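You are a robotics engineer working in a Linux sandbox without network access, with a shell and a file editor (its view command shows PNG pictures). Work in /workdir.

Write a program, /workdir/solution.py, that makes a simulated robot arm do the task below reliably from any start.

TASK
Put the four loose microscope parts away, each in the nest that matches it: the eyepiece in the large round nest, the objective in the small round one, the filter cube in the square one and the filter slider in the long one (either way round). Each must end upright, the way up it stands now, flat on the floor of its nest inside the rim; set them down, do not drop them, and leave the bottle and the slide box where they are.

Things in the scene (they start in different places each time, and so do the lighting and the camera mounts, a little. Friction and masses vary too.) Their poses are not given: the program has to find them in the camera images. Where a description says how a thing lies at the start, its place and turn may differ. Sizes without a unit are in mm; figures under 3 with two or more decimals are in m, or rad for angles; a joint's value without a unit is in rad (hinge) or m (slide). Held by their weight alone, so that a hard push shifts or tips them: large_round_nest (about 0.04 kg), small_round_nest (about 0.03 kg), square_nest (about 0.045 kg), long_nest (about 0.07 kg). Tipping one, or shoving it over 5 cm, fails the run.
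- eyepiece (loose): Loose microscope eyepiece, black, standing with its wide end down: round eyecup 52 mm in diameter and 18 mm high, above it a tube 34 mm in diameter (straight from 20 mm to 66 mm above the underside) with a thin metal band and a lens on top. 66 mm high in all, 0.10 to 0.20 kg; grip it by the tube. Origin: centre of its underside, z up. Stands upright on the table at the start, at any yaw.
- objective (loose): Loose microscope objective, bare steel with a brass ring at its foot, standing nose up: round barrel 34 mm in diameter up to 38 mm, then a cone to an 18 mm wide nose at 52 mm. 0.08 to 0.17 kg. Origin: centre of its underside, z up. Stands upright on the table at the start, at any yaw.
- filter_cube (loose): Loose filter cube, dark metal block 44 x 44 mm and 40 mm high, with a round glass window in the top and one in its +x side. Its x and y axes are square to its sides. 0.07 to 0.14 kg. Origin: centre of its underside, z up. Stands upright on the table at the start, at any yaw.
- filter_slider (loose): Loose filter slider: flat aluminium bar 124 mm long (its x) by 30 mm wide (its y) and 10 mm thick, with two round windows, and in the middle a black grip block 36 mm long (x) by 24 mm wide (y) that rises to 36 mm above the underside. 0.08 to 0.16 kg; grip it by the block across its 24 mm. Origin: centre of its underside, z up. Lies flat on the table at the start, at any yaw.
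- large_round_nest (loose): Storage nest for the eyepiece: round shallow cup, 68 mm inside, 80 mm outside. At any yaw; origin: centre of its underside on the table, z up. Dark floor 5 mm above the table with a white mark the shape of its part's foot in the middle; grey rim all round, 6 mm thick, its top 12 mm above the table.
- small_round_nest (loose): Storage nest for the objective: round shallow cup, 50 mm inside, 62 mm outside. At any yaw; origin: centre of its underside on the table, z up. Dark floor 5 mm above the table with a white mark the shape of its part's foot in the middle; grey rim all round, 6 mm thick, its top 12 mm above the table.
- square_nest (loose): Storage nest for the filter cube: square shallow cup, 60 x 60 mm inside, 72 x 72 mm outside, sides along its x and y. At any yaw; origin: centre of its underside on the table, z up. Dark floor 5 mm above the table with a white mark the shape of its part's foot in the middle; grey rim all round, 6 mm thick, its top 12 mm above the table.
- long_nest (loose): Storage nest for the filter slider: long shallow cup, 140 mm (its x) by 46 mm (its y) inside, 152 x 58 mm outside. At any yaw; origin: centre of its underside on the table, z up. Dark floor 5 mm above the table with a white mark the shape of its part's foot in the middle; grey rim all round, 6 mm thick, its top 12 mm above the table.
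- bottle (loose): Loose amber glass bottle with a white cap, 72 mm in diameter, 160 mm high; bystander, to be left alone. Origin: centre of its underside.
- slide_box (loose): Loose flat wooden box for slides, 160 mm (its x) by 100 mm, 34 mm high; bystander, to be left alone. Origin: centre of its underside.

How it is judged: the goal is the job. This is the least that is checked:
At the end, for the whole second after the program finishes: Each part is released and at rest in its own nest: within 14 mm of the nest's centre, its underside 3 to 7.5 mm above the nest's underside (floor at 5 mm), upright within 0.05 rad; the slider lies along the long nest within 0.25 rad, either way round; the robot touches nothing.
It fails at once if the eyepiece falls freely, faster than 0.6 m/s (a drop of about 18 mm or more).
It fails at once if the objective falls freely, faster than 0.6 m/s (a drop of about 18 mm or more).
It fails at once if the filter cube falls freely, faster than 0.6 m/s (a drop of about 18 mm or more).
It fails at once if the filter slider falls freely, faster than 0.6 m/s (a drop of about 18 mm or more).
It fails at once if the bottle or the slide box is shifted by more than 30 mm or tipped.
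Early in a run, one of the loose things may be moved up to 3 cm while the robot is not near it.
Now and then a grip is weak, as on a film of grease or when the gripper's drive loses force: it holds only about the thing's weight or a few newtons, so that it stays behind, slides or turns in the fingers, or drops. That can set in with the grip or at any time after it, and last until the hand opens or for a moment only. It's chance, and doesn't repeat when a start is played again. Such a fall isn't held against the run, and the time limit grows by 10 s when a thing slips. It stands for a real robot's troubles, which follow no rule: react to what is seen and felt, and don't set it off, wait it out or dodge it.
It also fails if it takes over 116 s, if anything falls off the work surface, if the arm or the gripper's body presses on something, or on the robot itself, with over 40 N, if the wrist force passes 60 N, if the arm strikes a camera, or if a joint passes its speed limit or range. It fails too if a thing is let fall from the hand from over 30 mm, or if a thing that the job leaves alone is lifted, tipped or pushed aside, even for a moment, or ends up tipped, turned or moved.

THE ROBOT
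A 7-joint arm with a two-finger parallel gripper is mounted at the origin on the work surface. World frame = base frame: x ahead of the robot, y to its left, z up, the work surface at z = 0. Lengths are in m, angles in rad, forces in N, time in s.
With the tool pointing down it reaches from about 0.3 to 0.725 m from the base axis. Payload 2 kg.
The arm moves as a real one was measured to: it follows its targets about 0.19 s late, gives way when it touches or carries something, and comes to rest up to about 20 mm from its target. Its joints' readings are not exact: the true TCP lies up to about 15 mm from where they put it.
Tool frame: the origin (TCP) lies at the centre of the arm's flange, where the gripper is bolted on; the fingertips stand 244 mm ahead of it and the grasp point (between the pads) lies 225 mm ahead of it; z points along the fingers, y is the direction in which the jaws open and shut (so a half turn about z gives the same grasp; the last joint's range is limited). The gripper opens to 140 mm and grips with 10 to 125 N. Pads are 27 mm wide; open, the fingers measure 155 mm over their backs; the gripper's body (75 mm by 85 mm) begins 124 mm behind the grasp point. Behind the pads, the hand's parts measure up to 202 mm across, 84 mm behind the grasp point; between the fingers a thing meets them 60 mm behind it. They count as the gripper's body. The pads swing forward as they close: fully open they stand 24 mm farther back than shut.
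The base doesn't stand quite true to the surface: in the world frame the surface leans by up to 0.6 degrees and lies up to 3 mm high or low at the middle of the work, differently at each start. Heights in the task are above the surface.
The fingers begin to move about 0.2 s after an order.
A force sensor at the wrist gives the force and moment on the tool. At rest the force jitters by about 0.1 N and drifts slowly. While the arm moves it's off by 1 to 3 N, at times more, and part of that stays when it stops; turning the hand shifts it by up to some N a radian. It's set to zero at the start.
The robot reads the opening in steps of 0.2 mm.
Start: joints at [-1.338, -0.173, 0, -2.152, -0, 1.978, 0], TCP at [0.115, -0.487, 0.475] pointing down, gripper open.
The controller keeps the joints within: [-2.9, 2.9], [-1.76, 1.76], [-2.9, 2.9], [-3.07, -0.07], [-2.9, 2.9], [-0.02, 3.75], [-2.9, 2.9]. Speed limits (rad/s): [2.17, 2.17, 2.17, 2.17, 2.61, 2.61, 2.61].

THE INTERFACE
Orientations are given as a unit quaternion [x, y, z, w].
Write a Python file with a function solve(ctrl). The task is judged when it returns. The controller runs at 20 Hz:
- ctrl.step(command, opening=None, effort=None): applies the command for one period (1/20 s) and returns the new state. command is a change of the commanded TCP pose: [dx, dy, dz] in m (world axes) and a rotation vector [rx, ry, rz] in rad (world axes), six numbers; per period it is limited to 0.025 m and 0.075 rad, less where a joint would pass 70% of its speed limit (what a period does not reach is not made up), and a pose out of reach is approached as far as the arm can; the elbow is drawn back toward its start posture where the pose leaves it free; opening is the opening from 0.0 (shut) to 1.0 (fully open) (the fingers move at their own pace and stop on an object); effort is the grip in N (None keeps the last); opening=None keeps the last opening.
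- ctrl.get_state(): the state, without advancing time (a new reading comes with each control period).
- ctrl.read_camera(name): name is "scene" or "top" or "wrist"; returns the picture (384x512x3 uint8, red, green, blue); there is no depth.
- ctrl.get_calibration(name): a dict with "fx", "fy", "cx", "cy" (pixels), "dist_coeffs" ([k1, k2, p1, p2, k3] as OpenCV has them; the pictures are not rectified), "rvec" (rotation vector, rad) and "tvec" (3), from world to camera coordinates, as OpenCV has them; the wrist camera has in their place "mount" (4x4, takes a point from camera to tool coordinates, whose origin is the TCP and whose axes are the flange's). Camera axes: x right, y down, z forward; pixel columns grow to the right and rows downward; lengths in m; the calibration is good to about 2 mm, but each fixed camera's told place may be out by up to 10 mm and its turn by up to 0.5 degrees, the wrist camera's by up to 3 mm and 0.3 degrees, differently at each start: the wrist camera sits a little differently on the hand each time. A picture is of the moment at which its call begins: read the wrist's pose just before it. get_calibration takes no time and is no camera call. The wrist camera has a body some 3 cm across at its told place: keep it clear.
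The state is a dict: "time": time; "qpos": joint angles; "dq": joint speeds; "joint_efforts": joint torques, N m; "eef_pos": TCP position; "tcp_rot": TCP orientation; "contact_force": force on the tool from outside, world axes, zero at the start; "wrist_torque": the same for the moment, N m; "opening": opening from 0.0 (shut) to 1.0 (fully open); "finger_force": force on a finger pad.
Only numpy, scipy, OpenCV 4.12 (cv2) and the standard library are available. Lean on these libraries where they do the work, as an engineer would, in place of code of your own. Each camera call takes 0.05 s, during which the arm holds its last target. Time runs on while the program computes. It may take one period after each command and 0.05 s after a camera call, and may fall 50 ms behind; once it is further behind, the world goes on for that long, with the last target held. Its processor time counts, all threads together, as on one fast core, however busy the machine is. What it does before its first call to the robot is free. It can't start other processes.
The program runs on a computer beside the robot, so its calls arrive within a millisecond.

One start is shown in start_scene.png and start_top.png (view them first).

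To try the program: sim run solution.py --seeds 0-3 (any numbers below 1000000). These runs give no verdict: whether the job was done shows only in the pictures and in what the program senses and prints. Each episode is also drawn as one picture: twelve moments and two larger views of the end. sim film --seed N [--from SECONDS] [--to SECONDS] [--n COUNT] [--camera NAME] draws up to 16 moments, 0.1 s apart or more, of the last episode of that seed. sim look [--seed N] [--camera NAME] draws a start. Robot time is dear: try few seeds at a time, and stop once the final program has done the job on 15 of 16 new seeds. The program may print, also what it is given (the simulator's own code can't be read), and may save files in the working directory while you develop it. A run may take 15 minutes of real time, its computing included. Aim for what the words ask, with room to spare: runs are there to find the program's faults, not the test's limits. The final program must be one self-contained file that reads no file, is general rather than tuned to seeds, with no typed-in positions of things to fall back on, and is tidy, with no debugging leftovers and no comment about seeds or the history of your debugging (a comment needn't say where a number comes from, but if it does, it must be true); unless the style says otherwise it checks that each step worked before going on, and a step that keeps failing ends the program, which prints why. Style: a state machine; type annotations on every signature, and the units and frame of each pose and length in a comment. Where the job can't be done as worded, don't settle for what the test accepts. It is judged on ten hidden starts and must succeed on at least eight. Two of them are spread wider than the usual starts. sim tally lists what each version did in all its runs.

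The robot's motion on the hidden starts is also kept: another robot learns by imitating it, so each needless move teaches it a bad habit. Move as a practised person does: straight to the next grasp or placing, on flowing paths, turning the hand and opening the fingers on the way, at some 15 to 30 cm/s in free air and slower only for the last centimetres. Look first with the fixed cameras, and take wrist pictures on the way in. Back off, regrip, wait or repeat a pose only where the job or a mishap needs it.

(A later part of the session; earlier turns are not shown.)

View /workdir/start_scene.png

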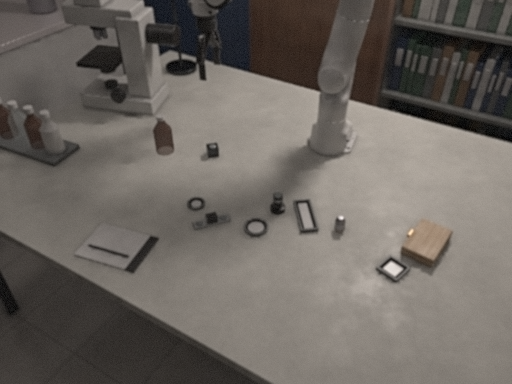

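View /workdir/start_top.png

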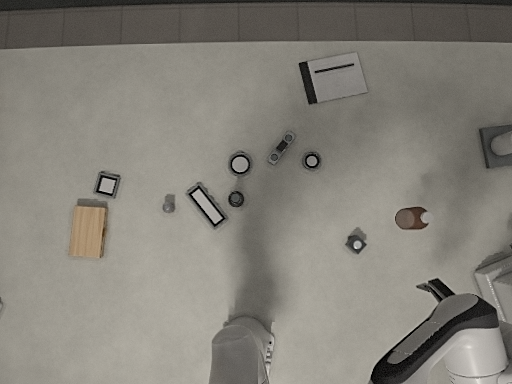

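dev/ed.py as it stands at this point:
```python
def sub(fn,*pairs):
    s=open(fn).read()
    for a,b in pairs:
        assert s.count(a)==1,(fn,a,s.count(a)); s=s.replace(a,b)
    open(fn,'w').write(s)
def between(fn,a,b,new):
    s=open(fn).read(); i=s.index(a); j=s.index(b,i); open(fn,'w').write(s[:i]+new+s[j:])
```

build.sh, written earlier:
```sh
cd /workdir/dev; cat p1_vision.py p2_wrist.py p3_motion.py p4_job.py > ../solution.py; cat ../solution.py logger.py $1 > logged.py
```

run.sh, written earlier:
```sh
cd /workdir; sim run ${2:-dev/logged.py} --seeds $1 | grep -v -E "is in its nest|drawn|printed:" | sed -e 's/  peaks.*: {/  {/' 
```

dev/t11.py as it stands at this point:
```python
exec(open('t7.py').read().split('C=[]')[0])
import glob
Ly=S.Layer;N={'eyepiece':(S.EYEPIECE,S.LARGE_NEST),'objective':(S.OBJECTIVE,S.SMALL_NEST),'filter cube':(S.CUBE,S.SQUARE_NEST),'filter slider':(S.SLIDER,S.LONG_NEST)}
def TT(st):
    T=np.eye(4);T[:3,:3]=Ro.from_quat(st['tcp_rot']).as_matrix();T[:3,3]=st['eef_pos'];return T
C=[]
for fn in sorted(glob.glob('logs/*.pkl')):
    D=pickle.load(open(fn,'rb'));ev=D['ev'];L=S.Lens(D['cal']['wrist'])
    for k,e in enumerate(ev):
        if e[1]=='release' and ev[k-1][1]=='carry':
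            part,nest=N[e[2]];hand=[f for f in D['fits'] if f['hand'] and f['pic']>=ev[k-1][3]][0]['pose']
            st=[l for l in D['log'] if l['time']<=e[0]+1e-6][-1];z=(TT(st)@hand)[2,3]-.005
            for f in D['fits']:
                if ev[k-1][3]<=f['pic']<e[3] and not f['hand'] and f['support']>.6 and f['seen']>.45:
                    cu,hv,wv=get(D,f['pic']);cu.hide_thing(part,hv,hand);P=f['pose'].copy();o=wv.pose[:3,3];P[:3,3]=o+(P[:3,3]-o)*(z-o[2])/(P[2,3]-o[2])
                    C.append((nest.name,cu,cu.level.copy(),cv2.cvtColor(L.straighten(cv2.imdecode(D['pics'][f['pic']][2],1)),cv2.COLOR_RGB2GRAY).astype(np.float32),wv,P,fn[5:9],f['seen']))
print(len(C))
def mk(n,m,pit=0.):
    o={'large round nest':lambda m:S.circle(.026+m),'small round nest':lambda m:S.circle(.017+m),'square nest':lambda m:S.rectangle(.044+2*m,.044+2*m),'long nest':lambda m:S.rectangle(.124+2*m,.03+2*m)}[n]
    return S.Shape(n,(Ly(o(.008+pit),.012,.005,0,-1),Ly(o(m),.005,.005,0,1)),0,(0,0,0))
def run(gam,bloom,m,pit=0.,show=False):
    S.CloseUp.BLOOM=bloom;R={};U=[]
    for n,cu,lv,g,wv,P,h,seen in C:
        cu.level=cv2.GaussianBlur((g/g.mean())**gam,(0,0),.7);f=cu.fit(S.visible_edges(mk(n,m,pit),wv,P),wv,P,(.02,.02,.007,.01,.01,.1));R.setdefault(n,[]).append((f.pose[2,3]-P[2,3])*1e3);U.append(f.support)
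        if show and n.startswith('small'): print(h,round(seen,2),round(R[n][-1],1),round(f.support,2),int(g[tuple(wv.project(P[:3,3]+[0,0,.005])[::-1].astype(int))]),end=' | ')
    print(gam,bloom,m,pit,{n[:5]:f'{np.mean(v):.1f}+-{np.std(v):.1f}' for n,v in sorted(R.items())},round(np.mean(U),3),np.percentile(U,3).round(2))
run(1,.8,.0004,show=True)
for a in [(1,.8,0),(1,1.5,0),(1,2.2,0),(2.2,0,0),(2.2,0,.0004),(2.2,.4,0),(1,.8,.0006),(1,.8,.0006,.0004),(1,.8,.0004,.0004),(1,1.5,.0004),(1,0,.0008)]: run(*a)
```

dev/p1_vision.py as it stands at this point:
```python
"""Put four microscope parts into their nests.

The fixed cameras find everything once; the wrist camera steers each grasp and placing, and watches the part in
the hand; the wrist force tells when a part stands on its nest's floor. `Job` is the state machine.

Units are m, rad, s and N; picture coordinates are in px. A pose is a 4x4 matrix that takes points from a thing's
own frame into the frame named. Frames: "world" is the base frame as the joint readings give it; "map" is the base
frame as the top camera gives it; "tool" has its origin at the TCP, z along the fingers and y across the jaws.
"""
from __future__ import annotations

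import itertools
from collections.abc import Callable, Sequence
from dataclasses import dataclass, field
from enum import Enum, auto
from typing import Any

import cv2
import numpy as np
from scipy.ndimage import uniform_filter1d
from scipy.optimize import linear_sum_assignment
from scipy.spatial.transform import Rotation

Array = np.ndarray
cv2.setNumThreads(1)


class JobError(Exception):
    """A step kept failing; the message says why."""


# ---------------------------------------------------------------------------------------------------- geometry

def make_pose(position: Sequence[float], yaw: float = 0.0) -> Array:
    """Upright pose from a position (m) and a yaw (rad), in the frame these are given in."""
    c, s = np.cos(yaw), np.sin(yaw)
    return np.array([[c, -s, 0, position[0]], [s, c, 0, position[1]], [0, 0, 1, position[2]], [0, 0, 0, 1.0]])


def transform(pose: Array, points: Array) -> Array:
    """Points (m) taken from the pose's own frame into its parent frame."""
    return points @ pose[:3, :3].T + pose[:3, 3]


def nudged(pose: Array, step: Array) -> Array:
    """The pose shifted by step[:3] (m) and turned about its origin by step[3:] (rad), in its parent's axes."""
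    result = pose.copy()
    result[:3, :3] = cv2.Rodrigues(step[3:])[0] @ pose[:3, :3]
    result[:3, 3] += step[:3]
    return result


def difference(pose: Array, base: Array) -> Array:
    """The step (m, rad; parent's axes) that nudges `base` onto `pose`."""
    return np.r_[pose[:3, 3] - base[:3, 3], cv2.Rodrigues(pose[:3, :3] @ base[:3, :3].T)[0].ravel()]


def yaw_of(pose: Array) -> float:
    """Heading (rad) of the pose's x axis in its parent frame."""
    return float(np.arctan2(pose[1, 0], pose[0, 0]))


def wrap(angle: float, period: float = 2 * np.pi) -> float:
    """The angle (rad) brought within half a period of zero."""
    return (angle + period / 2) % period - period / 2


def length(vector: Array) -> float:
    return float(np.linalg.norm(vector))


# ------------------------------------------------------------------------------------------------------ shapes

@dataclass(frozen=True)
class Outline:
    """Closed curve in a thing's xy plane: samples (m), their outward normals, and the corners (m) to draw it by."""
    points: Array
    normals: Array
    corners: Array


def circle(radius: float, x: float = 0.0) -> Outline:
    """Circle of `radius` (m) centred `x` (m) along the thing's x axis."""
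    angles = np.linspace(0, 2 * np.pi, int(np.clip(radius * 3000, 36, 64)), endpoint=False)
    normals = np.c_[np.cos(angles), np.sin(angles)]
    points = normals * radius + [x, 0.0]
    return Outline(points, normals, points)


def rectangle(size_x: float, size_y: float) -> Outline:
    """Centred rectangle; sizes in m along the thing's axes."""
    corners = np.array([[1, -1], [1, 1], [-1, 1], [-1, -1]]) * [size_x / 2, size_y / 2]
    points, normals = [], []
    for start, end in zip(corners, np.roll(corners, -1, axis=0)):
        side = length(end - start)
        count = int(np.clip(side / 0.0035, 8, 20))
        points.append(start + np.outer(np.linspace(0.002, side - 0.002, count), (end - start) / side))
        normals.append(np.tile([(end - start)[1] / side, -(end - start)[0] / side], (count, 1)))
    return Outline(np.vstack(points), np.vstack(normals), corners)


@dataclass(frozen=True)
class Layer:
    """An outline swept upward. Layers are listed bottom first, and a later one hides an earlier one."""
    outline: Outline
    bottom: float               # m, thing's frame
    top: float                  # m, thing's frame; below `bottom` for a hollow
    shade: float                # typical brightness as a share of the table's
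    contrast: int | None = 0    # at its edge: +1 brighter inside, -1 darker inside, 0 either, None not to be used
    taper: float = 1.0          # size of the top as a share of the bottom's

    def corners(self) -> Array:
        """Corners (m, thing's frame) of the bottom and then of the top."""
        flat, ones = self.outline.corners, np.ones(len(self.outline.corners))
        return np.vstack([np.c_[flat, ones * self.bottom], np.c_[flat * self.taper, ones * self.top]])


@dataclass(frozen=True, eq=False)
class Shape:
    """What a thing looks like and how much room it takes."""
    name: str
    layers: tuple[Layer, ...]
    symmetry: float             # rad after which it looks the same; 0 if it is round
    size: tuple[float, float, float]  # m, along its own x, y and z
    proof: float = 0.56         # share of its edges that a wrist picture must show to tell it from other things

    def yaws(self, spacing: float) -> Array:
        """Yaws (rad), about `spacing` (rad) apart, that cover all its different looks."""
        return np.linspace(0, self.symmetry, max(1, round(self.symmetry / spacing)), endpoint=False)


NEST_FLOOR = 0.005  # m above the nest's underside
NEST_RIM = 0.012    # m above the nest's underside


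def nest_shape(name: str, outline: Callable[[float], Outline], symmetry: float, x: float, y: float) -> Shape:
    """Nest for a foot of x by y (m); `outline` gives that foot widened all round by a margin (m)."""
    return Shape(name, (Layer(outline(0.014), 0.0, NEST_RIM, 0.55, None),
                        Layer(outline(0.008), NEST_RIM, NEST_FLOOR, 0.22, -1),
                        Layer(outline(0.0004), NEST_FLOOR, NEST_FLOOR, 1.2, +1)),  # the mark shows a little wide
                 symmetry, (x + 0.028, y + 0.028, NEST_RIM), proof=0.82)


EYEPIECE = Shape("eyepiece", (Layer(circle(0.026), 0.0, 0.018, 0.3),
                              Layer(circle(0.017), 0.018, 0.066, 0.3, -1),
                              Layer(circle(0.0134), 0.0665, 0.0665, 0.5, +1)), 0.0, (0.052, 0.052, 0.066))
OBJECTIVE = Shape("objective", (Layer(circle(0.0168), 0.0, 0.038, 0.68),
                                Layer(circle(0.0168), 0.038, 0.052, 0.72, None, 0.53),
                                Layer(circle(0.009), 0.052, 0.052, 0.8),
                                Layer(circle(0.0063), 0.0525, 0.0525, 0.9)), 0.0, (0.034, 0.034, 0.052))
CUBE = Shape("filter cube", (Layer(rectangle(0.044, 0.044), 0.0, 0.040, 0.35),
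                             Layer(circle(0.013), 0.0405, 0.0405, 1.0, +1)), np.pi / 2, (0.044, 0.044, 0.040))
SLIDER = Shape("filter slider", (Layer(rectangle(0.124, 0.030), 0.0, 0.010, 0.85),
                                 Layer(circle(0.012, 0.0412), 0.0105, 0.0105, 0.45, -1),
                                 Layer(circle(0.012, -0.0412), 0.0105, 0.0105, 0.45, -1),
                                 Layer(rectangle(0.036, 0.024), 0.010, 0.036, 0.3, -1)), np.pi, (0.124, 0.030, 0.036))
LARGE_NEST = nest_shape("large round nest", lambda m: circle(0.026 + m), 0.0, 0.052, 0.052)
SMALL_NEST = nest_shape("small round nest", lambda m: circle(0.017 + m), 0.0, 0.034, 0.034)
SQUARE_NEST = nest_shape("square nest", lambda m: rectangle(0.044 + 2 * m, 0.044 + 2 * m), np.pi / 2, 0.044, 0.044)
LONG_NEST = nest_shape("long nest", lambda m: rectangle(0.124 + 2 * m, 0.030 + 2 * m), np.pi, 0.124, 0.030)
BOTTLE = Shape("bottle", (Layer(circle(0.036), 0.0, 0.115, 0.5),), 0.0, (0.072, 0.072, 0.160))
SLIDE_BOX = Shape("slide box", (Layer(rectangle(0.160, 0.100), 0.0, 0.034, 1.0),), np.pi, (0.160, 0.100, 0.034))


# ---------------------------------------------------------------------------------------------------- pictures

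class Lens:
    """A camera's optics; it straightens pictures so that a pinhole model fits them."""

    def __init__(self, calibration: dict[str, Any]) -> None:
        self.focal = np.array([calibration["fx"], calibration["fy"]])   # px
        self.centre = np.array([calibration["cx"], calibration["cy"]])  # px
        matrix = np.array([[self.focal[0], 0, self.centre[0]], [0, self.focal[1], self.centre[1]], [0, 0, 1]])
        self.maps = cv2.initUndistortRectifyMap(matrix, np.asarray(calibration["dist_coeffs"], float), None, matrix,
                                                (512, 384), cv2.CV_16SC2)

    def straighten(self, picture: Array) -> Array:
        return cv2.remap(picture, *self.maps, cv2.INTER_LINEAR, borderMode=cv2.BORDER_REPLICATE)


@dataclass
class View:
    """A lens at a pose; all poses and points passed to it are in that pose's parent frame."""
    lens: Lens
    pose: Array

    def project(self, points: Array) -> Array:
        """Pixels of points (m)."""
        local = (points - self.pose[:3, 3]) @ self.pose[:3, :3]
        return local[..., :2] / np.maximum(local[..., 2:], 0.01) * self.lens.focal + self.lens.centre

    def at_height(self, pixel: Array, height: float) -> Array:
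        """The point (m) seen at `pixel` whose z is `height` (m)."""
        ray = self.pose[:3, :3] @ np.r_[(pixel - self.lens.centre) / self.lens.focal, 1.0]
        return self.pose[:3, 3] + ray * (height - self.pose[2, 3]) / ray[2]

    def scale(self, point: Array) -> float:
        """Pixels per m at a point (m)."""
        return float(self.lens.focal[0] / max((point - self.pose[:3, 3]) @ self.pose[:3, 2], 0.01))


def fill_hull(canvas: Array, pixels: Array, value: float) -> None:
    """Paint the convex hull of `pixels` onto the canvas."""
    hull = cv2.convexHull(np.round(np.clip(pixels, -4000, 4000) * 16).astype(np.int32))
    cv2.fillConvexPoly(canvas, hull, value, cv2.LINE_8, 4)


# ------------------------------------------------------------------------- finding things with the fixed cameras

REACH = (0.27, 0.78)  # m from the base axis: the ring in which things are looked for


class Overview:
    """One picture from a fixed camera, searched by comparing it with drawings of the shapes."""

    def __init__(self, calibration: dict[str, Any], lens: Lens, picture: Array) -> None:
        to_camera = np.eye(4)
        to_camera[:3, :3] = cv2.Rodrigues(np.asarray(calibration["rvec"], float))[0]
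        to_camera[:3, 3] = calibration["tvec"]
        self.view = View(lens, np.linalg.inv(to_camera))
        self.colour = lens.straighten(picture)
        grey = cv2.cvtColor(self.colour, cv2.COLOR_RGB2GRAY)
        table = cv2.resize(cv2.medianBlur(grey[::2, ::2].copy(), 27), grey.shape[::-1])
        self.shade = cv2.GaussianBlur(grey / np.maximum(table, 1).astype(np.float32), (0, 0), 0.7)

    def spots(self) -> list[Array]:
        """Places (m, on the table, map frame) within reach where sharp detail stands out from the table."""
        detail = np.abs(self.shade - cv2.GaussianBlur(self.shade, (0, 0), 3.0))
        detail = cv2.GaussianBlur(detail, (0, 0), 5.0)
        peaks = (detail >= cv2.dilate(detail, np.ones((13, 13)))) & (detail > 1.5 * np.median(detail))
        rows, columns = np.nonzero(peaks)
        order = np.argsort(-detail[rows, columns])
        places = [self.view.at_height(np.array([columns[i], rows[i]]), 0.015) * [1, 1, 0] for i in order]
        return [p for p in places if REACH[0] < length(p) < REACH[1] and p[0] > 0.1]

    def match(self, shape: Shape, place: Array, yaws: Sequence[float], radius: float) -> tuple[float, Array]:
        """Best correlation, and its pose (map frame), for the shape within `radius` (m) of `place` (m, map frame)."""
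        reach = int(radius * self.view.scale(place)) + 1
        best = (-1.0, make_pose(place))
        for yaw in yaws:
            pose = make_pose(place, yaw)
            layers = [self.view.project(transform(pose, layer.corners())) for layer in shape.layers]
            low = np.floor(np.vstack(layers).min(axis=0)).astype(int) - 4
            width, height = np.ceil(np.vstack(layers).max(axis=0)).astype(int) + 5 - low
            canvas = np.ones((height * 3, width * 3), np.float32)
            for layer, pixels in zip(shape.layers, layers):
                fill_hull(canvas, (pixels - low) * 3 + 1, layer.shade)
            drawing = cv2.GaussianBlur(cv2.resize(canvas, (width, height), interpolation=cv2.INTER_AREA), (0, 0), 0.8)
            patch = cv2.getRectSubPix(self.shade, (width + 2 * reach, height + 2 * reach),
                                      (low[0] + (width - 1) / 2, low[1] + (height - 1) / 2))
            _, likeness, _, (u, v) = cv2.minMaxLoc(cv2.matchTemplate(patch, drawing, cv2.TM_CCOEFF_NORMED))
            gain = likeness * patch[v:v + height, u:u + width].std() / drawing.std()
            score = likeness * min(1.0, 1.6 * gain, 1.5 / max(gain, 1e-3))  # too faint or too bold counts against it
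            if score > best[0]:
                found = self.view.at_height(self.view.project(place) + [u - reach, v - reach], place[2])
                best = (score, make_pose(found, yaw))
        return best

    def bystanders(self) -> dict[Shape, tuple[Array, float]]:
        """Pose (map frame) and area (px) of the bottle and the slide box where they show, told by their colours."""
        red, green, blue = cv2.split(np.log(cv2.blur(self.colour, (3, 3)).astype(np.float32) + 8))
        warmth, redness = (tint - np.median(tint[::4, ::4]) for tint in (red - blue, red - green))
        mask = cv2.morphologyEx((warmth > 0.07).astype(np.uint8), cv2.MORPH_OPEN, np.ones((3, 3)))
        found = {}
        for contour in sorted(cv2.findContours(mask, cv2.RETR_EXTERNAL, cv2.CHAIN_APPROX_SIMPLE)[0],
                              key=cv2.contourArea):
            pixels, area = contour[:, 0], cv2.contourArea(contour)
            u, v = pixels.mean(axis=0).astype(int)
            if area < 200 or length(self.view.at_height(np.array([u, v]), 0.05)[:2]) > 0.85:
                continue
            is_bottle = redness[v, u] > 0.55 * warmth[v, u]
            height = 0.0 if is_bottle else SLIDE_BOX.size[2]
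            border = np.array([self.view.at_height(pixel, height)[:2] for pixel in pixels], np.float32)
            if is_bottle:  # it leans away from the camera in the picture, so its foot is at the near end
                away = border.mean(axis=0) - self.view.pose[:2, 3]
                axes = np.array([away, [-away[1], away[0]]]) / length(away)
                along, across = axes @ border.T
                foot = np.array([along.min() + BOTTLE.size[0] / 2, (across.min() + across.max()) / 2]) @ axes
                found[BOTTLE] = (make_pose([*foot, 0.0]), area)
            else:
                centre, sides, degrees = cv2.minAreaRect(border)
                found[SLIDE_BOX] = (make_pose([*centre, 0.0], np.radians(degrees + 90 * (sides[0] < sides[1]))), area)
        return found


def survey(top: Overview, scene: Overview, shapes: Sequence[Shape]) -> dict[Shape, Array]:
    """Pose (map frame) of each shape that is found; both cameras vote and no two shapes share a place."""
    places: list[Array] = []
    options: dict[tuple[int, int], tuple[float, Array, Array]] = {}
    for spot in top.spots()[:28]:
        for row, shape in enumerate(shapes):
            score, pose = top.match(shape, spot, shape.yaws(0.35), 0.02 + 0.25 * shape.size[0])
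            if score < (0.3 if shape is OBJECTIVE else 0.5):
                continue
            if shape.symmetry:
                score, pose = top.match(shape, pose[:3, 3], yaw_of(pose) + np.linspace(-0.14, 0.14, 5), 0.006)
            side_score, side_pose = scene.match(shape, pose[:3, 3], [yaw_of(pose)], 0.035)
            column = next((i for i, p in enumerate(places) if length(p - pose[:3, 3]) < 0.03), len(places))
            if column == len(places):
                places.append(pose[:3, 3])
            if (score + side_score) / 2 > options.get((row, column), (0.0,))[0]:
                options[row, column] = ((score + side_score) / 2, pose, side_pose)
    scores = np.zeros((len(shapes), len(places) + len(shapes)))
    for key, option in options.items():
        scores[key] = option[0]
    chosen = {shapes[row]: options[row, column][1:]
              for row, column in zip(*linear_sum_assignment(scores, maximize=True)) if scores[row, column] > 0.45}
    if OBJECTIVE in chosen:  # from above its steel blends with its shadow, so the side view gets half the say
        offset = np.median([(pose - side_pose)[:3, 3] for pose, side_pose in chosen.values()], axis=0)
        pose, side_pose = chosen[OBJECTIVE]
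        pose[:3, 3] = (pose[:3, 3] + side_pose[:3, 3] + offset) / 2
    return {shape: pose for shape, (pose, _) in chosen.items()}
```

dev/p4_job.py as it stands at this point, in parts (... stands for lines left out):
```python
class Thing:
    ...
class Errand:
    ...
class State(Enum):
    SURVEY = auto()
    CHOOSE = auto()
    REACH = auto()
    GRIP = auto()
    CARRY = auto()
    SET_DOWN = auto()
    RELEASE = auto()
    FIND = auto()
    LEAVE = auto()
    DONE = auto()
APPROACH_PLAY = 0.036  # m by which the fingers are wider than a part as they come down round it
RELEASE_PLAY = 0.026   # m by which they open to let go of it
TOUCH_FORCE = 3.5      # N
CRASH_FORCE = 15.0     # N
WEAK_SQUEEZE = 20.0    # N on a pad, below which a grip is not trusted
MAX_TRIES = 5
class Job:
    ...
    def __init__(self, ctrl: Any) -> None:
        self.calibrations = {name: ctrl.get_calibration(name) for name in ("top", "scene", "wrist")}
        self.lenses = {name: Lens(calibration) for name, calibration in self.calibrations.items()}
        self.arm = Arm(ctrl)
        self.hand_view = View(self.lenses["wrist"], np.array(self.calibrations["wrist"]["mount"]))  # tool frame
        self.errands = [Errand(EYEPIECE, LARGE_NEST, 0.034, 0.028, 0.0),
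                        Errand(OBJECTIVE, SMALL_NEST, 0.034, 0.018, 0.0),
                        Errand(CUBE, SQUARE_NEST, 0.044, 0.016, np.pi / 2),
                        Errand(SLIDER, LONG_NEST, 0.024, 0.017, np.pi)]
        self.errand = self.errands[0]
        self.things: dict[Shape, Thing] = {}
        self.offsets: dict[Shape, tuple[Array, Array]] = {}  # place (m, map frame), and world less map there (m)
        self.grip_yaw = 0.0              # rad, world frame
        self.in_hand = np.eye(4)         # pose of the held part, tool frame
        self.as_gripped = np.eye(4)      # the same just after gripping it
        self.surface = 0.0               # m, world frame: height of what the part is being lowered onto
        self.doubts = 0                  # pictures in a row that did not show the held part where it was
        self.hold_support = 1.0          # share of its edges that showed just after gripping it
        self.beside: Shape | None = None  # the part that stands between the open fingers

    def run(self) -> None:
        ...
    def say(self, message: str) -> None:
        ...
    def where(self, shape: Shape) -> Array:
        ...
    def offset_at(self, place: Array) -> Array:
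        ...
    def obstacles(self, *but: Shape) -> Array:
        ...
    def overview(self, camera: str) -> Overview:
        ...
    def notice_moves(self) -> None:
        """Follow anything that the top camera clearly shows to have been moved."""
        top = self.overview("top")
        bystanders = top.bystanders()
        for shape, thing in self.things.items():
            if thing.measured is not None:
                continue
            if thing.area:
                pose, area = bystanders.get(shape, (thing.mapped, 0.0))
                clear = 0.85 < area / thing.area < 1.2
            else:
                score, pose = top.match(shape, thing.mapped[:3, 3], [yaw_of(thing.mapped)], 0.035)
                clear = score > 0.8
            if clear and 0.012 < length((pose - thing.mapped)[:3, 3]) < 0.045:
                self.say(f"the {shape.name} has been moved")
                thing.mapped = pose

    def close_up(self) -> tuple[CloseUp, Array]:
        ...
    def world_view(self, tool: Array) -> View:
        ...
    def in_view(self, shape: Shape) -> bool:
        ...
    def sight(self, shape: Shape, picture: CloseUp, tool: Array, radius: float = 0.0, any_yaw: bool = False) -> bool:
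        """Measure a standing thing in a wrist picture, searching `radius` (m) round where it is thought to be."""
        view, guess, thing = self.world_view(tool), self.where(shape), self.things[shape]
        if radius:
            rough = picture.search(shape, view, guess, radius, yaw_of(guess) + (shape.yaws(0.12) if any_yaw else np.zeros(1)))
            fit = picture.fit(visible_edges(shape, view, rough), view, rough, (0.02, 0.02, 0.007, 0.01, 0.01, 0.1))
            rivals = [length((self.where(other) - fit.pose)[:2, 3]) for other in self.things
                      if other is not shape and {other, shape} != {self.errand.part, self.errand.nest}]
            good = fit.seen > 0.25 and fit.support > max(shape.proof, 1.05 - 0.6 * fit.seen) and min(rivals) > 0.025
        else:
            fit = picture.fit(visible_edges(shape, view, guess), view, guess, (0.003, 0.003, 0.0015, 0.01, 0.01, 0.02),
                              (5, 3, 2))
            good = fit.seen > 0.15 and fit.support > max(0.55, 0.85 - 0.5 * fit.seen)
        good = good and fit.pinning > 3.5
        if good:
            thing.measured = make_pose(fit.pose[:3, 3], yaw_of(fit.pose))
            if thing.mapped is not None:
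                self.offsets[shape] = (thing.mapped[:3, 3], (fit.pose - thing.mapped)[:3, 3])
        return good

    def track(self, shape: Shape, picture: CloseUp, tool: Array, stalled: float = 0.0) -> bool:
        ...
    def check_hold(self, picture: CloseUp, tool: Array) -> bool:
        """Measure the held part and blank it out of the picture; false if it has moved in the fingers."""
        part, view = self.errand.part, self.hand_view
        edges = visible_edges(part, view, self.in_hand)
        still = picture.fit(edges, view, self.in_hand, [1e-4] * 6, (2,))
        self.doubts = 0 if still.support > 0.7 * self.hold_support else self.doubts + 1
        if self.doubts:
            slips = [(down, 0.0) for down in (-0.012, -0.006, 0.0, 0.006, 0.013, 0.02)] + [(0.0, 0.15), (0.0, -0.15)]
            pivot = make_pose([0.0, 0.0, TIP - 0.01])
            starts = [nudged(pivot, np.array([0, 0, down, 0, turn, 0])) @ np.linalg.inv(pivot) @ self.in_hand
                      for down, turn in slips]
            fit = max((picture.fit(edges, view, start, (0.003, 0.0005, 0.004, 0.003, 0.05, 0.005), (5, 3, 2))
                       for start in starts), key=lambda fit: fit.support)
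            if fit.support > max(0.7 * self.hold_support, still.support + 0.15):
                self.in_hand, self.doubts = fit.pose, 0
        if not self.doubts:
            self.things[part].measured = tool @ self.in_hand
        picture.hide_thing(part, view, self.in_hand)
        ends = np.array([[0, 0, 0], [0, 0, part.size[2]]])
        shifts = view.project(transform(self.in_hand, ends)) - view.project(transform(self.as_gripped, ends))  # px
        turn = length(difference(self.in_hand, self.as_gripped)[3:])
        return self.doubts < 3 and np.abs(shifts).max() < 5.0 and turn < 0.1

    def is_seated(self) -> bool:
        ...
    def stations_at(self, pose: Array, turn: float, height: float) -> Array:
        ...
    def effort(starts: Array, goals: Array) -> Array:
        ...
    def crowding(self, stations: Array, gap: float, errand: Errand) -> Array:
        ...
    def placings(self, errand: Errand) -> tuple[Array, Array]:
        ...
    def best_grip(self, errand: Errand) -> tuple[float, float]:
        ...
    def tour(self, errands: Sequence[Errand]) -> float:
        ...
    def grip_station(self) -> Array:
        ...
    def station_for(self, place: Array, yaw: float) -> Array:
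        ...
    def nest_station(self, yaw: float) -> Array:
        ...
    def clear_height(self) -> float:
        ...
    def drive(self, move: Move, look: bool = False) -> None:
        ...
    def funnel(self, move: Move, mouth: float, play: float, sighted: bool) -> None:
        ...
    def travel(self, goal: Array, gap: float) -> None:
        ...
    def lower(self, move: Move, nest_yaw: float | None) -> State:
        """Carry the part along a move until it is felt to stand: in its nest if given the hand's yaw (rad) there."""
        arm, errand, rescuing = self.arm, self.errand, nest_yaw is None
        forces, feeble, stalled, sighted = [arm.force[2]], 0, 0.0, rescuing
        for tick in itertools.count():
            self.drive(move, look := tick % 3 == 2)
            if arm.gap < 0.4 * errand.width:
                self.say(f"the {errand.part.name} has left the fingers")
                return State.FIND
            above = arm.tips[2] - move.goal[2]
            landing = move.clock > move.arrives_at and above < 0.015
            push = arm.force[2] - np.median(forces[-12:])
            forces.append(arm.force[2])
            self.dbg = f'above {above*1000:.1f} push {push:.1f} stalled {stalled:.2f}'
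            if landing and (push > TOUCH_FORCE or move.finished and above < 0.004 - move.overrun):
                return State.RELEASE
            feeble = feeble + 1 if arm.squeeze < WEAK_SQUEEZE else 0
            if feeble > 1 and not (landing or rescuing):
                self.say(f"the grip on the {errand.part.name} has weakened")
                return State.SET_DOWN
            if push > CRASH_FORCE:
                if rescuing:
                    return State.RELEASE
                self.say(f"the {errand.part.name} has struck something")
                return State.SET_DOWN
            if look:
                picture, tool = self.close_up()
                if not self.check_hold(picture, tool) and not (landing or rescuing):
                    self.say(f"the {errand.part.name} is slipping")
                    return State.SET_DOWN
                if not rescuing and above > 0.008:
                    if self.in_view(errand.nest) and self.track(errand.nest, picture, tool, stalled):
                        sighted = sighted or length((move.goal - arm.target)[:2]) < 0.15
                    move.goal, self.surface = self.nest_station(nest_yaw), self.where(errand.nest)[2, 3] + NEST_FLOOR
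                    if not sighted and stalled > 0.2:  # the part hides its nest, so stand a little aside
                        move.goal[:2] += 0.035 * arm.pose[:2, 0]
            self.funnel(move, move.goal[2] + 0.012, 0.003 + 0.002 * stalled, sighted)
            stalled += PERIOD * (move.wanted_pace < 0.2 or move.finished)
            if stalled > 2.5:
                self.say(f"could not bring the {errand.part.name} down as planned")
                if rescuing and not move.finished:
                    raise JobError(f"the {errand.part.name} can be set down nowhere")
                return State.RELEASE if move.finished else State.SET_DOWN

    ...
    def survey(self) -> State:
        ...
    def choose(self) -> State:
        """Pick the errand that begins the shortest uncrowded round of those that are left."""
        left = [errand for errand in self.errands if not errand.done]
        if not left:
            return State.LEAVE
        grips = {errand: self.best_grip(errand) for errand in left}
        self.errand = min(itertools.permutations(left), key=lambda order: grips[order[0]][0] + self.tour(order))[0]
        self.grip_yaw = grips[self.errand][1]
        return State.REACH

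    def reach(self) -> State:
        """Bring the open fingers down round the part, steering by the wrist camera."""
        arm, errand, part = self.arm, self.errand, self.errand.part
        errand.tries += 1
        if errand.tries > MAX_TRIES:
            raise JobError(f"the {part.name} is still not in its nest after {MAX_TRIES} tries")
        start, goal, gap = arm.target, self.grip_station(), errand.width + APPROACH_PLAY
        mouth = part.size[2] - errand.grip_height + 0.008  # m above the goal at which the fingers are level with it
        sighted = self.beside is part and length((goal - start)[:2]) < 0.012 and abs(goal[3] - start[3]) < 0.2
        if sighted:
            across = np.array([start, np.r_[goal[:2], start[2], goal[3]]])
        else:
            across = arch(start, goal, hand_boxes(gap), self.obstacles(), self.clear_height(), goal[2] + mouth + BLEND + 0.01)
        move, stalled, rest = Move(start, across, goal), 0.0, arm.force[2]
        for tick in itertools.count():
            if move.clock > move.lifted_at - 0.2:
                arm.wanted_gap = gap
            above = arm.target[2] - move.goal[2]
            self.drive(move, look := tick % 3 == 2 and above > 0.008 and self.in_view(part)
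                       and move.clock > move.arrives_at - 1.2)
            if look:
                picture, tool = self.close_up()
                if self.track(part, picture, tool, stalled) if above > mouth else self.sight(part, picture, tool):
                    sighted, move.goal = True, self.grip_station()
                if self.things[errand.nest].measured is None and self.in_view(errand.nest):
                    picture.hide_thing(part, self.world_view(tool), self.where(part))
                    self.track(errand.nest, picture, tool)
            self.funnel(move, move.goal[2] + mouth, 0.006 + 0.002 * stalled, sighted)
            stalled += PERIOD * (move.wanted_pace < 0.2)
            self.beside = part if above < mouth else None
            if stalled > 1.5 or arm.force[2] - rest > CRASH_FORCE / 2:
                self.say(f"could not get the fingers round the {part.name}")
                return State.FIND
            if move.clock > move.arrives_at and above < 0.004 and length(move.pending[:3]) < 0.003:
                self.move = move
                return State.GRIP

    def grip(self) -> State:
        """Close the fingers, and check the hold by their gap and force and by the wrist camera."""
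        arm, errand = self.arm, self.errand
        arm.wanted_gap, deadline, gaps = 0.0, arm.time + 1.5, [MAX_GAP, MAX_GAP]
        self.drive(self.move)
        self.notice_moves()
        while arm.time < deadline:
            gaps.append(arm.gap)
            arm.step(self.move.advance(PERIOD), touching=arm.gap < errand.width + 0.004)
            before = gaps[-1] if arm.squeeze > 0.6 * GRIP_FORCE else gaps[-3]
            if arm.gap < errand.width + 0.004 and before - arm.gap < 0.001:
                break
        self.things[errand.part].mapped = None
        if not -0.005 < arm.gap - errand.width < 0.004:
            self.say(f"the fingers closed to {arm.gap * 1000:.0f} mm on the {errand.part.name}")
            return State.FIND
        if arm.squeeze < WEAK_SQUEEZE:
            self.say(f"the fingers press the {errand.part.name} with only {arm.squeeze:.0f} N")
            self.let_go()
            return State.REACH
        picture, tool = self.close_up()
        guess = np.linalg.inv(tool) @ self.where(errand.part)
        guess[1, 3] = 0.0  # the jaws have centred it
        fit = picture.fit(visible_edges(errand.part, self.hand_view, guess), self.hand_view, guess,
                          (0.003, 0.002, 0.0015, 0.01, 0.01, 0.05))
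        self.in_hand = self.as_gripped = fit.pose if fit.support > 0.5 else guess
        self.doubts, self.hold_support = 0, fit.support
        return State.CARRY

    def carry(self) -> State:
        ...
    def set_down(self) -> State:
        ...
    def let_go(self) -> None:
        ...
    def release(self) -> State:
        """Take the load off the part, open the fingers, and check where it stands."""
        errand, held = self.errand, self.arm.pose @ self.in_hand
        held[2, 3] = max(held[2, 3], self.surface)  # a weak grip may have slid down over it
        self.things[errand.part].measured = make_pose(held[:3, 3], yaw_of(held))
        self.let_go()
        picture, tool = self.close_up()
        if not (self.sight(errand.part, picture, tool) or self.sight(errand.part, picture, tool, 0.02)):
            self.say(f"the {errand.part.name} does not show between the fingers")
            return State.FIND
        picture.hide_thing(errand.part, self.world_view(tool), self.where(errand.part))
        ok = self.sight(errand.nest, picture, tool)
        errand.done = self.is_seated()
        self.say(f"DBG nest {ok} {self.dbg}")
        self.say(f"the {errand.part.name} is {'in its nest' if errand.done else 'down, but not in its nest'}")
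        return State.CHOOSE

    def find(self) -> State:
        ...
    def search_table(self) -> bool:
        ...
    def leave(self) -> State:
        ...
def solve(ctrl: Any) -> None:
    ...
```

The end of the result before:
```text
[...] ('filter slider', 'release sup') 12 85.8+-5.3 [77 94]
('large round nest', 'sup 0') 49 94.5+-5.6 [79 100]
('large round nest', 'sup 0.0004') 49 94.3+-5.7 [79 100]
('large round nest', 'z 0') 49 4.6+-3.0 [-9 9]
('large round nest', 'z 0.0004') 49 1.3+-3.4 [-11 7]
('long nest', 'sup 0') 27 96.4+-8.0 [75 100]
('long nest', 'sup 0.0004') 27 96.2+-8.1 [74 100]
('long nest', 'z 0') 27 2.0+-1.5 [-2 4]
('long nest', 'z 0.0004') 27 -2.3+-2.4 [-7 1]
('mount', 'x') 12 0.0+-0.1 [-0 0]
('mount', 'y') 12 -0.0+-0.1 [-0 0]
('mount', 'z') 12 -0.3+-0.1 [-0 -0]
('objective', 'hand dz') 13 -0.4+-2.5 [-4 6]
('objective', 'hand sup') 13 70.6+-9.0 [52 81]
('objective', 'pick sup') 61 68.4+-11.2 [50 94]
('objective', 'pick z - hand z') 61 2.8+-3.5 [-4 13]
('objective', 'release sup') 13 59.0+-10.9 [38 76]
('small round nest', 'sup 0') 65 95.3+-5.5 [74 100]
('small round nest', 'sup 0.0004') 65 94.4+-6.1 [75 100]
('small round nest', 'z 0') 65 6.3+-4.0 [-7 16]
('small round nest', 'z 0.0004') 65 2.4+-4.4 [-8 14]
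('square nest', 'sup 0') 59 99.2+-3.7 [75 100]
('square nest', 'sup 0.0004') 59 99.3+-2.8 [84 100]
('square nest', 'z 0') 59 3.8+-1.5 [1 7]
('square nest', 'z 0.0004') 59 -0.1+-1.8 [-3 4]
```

```bash
cd /workdir/dev; python3 - <<'E'
import pickle,glob,numpy as np
M=[];K=[];Rr=[]
for fn in glob.glob('logs/*.pkl'):
    D=pickle.load(open(fn,'rb'));ev=D['ev']
    for k,e in enumerate(ev):
        if e[1] in('release','grip') and ev[k-1][1] in('carry','reach'):
            L=[l for l in D['log'] if ev[k-1][0]<l['time']<=e[0]+1e-6];F=np.array([l['contact_force'][2] for l in L]);z=np.array([l['eef_pos'][2] for l in L])
            if len(L)<15: continue
            if e[1]=='grip': Rr.append((F-F[0]).max());continue
            push=np.array([F[i]-np.median(F[max(0,i-12):i]) for i in range(1,len(F))]);h=(z-z[-1])[1:];i=np.arange(len(h))>len(h)/2
            M.append(push[i&(h<.025)&(h>.002)].max());K.append(push[h>.025].max())
print(np.sort(M)[-6:].round(1),np.sort(K)[-6:].round(1),np.sort(Rr)[-6:].round(1))
from ed import *
between('p1_vision.py',"def nest_shape(","EYEPIECE =",'''def nest_shape(name: str, symmetry: float, x: float, y: float, swell: float) -> Shape:
    """Nest for a foot of x by y (m); `swell` (m) is how much wider all round its edges measure in wrist pictures."""
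    mark, floor, rim = (rectangle(x + 2 * margin, y + 2 * margin) if symmetry else circle(x / 2 + margin)
                        for margin in (swell, swell + 0.008, 0.014))
    layers = (Layer(rim, 0.0, NEST_RIM, 0.55, None), Layer(floor, NEST_RIM, NEST_FLOOR, 0.22, -1),
              Layer(mark, NEST_FLOOR, NEST_FLOOR, 1.2, +1))
    return Shape(name, layers, symmetry, (x + 0.028, y + 0.028, NEST_RIM), proof=0.82)


''')
between('p1_vision.py',"LARGE_NEST =","BOTTLE =",'''LARGE_NEST = nest_shape("large round nest", 0.0, 0.052, 0.052, 0.0005)
SMALL_NEST = nest_shape("small round nest", 0.0, 0.034, 0.034, 0.0005)
SQUARE_NEST = nest_shape("square nest", np.pi / 2, 0.044, 0.044, 0.0003)
LONG_NEST = nest_shape("long nest", np.pi, 0.124, 0.030, 0.0002)
''')
sub('p1_vision.py',("(0.034, 0.034, 0.052))","(0.034, 0.034, 0.052), proof=0.48)"),("import Callable, Sequence","import Sequence"),("dataclass, field","dataclass"))
between('p4_job.py',"        if radius:\n","        good = good and",'''        if radius:
            yaws = yaw_of(guess) + (shape.yaws(0.12) if any_yaw else np.zeros(1))
            rough = picture.search(shape, view, guess, radius, yaws)
            spread = (0.02, 0.02, 0.004 if self.offsets else 0.008, 0.01, 0.01, 0.1)
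            fit = picture.fit(visible_edges(shape, view, rough), view, rough, spread)
            pair = (self.errand.part, self.errand.nest)  # once gripped, a part may be where its nest is
            excused = pair if shape in pair and self.things[pair[0]].mapped is None else (shape,)
            rival = min(length((self.where(other) - fit.pose)[:2, 3]) for other in self.things if other not in excused)
            good = fit.seen > 0.25 and fit.support > max(shape.proof, 1.05 - 0.6 * fit.seen) and rival > 0.025
        else:
            spread = (0.003, 0.003, 0.0012, 0.01, 0.01, 0.02)
            fit = picture.fit(visible_edges(shape, view, guess), view, guess, spread, (5, 3, 2))
            good = fit.seen > 0.15 and fit.support > max(min(shape.proof, 0.6) - 0.06, 0.85 - 0.5 * fit.seen)
''')
between('p4_job.py',"        self.doubts = 0 if still","            slips =","        support = still.support\n        if support < 0.75 * self.hold_support:\n")
between('p4_job.py',"            if fit.support > max(0.7 *","            self.things[part].measured = tool",'''            if fit.support > max(part.proof, support + 0.15):
                self.in_hand, support = fit.pose, fit.support
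        self.doubts = 0 if support > 0.55 * self.hold_support else self.doubts + 1
        if not self.doubts:
''')
between('p4_job.py',"        picture, tool = self.close_up()\n        if not (self.sight(errand.part","            self.say(f\"the {errand.part.name} does not show",'''        for _ in range(3):  # it may still be settling
            picture, tool = self.close_up()
            if self.sight(errand.part, picture, tool) or self.sight(errand.part, picture, tool, 0.02):
                break
            self.arm.step(self.arm.target, touching=True)
        else:
''')
sub('p4_job.py',("clear = 0.85 < area / thing.area < 1.2","clear = 0.94 < area / thing.area < 1.1"),
("fit.pose if fit.support > 0.5 else guess","fit.pose if fit.support > 0.4 else guess"),
("        held[2, 3] = max(held[2, 3], self.surface)  # a weak grip may have slid down over it\n","        if self.surface is not None:  # it was not felt to land, as a weak grip slides down over it\n            held[2, 3] = max(held[2, 3], self.surface)\n"),
("        self.surface = 0.0               # m, world frame: height of what the part is being lowered onto\n","        self.surface: float | None = None  # m, world frame: height the part is being lowered to, until it is felt\n"),
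("""            if landing and (push > TOUCH_FORCE or move.finished and above < 0.004 - move.overrun):
                return State.RELEASE
""","""            if landing and push > (TOUCH_FORCE if above < 0.005 else 2 * TOUCH_FORCE):
                self.surface = None
                return State.RELEASE
            if move.finished and above < 0.004 - move.overrun:
                return State.RELEASE
"""),("and above < 0.015","and above < 0.02"),
("        grips = {errand: self.best_grip(errand) for errand in left}\n","        if self.errand.tries and not self.errand.done:\n            left = [self.errand]  # see it through first\n        grips = {errand: self.best_grip(errand) for errand in left}\n"))
E
sh build.sh; sh run.sh 7,8,13-16
```

```text
[1.  1.  1.  1.  1.  1.1] [2.1 2.4 2.5 2.7 2.7 2.8] [1.8 1.9 1.9 2.  2.3 3.1]
seed 7: ran (32.14 s, 0.44 s of it while the program computed)
  {'wrist_N': 8.69, 'joint_speed': 0.5}
      5.0 s  the long nest has been moved
     10.4 s  DBG filter slider off 0.8 [0.1 0.7 5.7]
     10.4 s  DBG nest True above 1.0 push 5.6 stalled 0.30
     12.5 s  the bottle has been moved
     16.1 s  DBG filter cube off 0.4 [ 0.2 -0.1  5.1]
     16.1 s  DBG nest True above -0.9 push 8.6 stalled 0.00
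     18.9 s  the bottle has been moved
     23.3 s  DBG objective off 1.1 [-1.1  0.1  3.9]
     23.3 s  DBG nest False above -1.2 push 12.4 stalled 0.80
     29.9 s  DBG eyepiece off 5.3 [ 5.2 -0.9 -0.3]
     29.9 s  DBG nest True above 0.1 push 4.0 stalled 0.00
     30.8 s  all four parts are in their nests
    log 5381
seed 8: ran (30.92 s, 0.42 s of it while the program computed)
  {'wrist_N': 8.92, 'joint_speed': 0.44}
      7.3 s  DBG objective off 1.9 [1.8 0.3 7.9]
      7.3 s  DBG nest True above 1.4 push 9.5 stalled 0.00
      9.8 s  the large round nest has been moved
     14.7 s  DBG eyepiece off 0.6 [ 0.3 -0.6  1.1]
     14.7 s  DBG nest True above -3.4 push 3.5 stalled 0.10
     21.7 s  DBG filter cube off 2.5 [ 0.4 -2.4  2. ]
     21.7 s  DBG nest True above -0.9 push 6.8 stalled 0.00
     28.8 s  DBG filter slider off 1.7 [-0.6 -1.2  2.8]
     28.8 s  DBG nest True above -1.4 push 5.7 stalled 0.00
     29.6 s  all four parts are in their nests
    log 53b4
seed 13: ran (29.96 s, 0.46 s of it while the program computed)
  {'wrist_N': 9.74, 'joint_speed': 0.53}
      4.0 s  the grip on the filter slider has weakened
      5.5 s  DBG filter slider off 167.1 [-101.9  129.9   -0. ]
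      5.5 s  DBG nest False above -3.8 push 4.2 stalled 0.00
      5.5 s  the filter slider is down, but not in its nest
      9.2 s  DBG filter slider off 1.7 [-0.3  0.5  3.1]
      9.2 s  DBG nest True above -1.8 push 8.2 stalled 0.25
     16.4 s  DBG objective off 1.7 [ 1.5 -0.9  9.1]
     16.4 s  DBG nest True above 3.1 push 12.4 stalled 0.00
     22.4 s  DBG filter cube off 2.4 [ 2.3 -0.9  2.4]
     22.4 s  DBG nest True above -1.1 push 4.1 stalled 0.10
     27.7 s  DBG eyepiece off 1.8 [ 1.5 -1.   2.6]
     27.7 s  DBG nest True above -5.3 push 9.3 stalled 0.00
     28.6 s  all four parts are in their nests
    log 6b1b
seed 14: ran (27.67 s, 0.47 s of it while the program computed)
  {'wrist_N': 10.58, 'joint_speed': 0.53}
      7.0 s  DBG filter slider off 2.5 [-2.4 -1.6  4.3]
      7.0 s  DBG nest True above 0.4 push 8.1 stalled 0.00
     12.8 s  DBG eyepiece off 2.7 [ 2.2 -1.7  3.4]
     12.8 s  DBG nest True above -0.8 push 4.0 stalled 0.05
     19.2 s  DBG filter cube off 3.4 [-0.1 -3.2  0.9]
     19.2 s  DBG nest True above -1.3 push 32.0 stalled 0.00
     25.5 s  DBG objective off 2.2 [ 2.1 -0.7  5.7]
     25.5 s  DBG nest False above 0.4 push 6.7 stalled 0.05
     26.4 s  all four parts are in their nests
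    log 86e6
seed 15: ran (33.26 s, 0.46 s of it while the program computed)
  {'wrist_N': 10.72, 'joint_speed': 0.43}
      8.7 s  DBG objective off 4.3 [ 4.3 -0.1  9.5]
      8.7 s  DBG nest True above 5.3 push 10.6 stalled 0.00
     16.2 s  DBG eyepiece off 1.7 [ 0.1 -1.7 -2.2]
     16.2 s  DBG nest True above -6.5 push 6.1 stalled 0.00
     25.1 s  DBG filter slider off 2.0 [-0.6 -1.7  3.6]
     25.1 s  DBG nest True above -1.3 push 9.0 stalled 0.00
     31.1 s  DBG filter cube off 2.4 [-0.2 -2.   0.1]
     31.1 s  DBG nest True above -3.9 push 9.9 stalled 0.05
     31.9 s  all four parts are in their nests
    log 6c22
seed 16: ran (31.01 s, 0.51 s of it while the program computed)
  {'wrist_N': 10.35, 'joint_speed': 0.51}
      7.5 s  DBG eyepiece off 2.9 [ 2.1 -1.9  0.7]
      7.5 s  DBG nest True above -2.8 push 6.8 stalled 0.00
     14.3 s  DBG objective off 0.7 [-0.3  0.6  8.8]
     14.3 s  DBG nest True above 1.2 push 5.0 stalled 0.00
     21.9 s  DBG filter cube off 0.5 [-0.1 -0.2  5. ]
     21.9 s  DBG nest True above -1.5 push 10.1 stalled 0.00
     28.9 s  DBG filter slider off 2.3 [-0.  -2.1  1.7]
     28.9 s  DBG nest True above -2.6 push 6.1 stalled 0.00
     29.7 s  all four parts are in their nests
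    log 66eb
6 run
```

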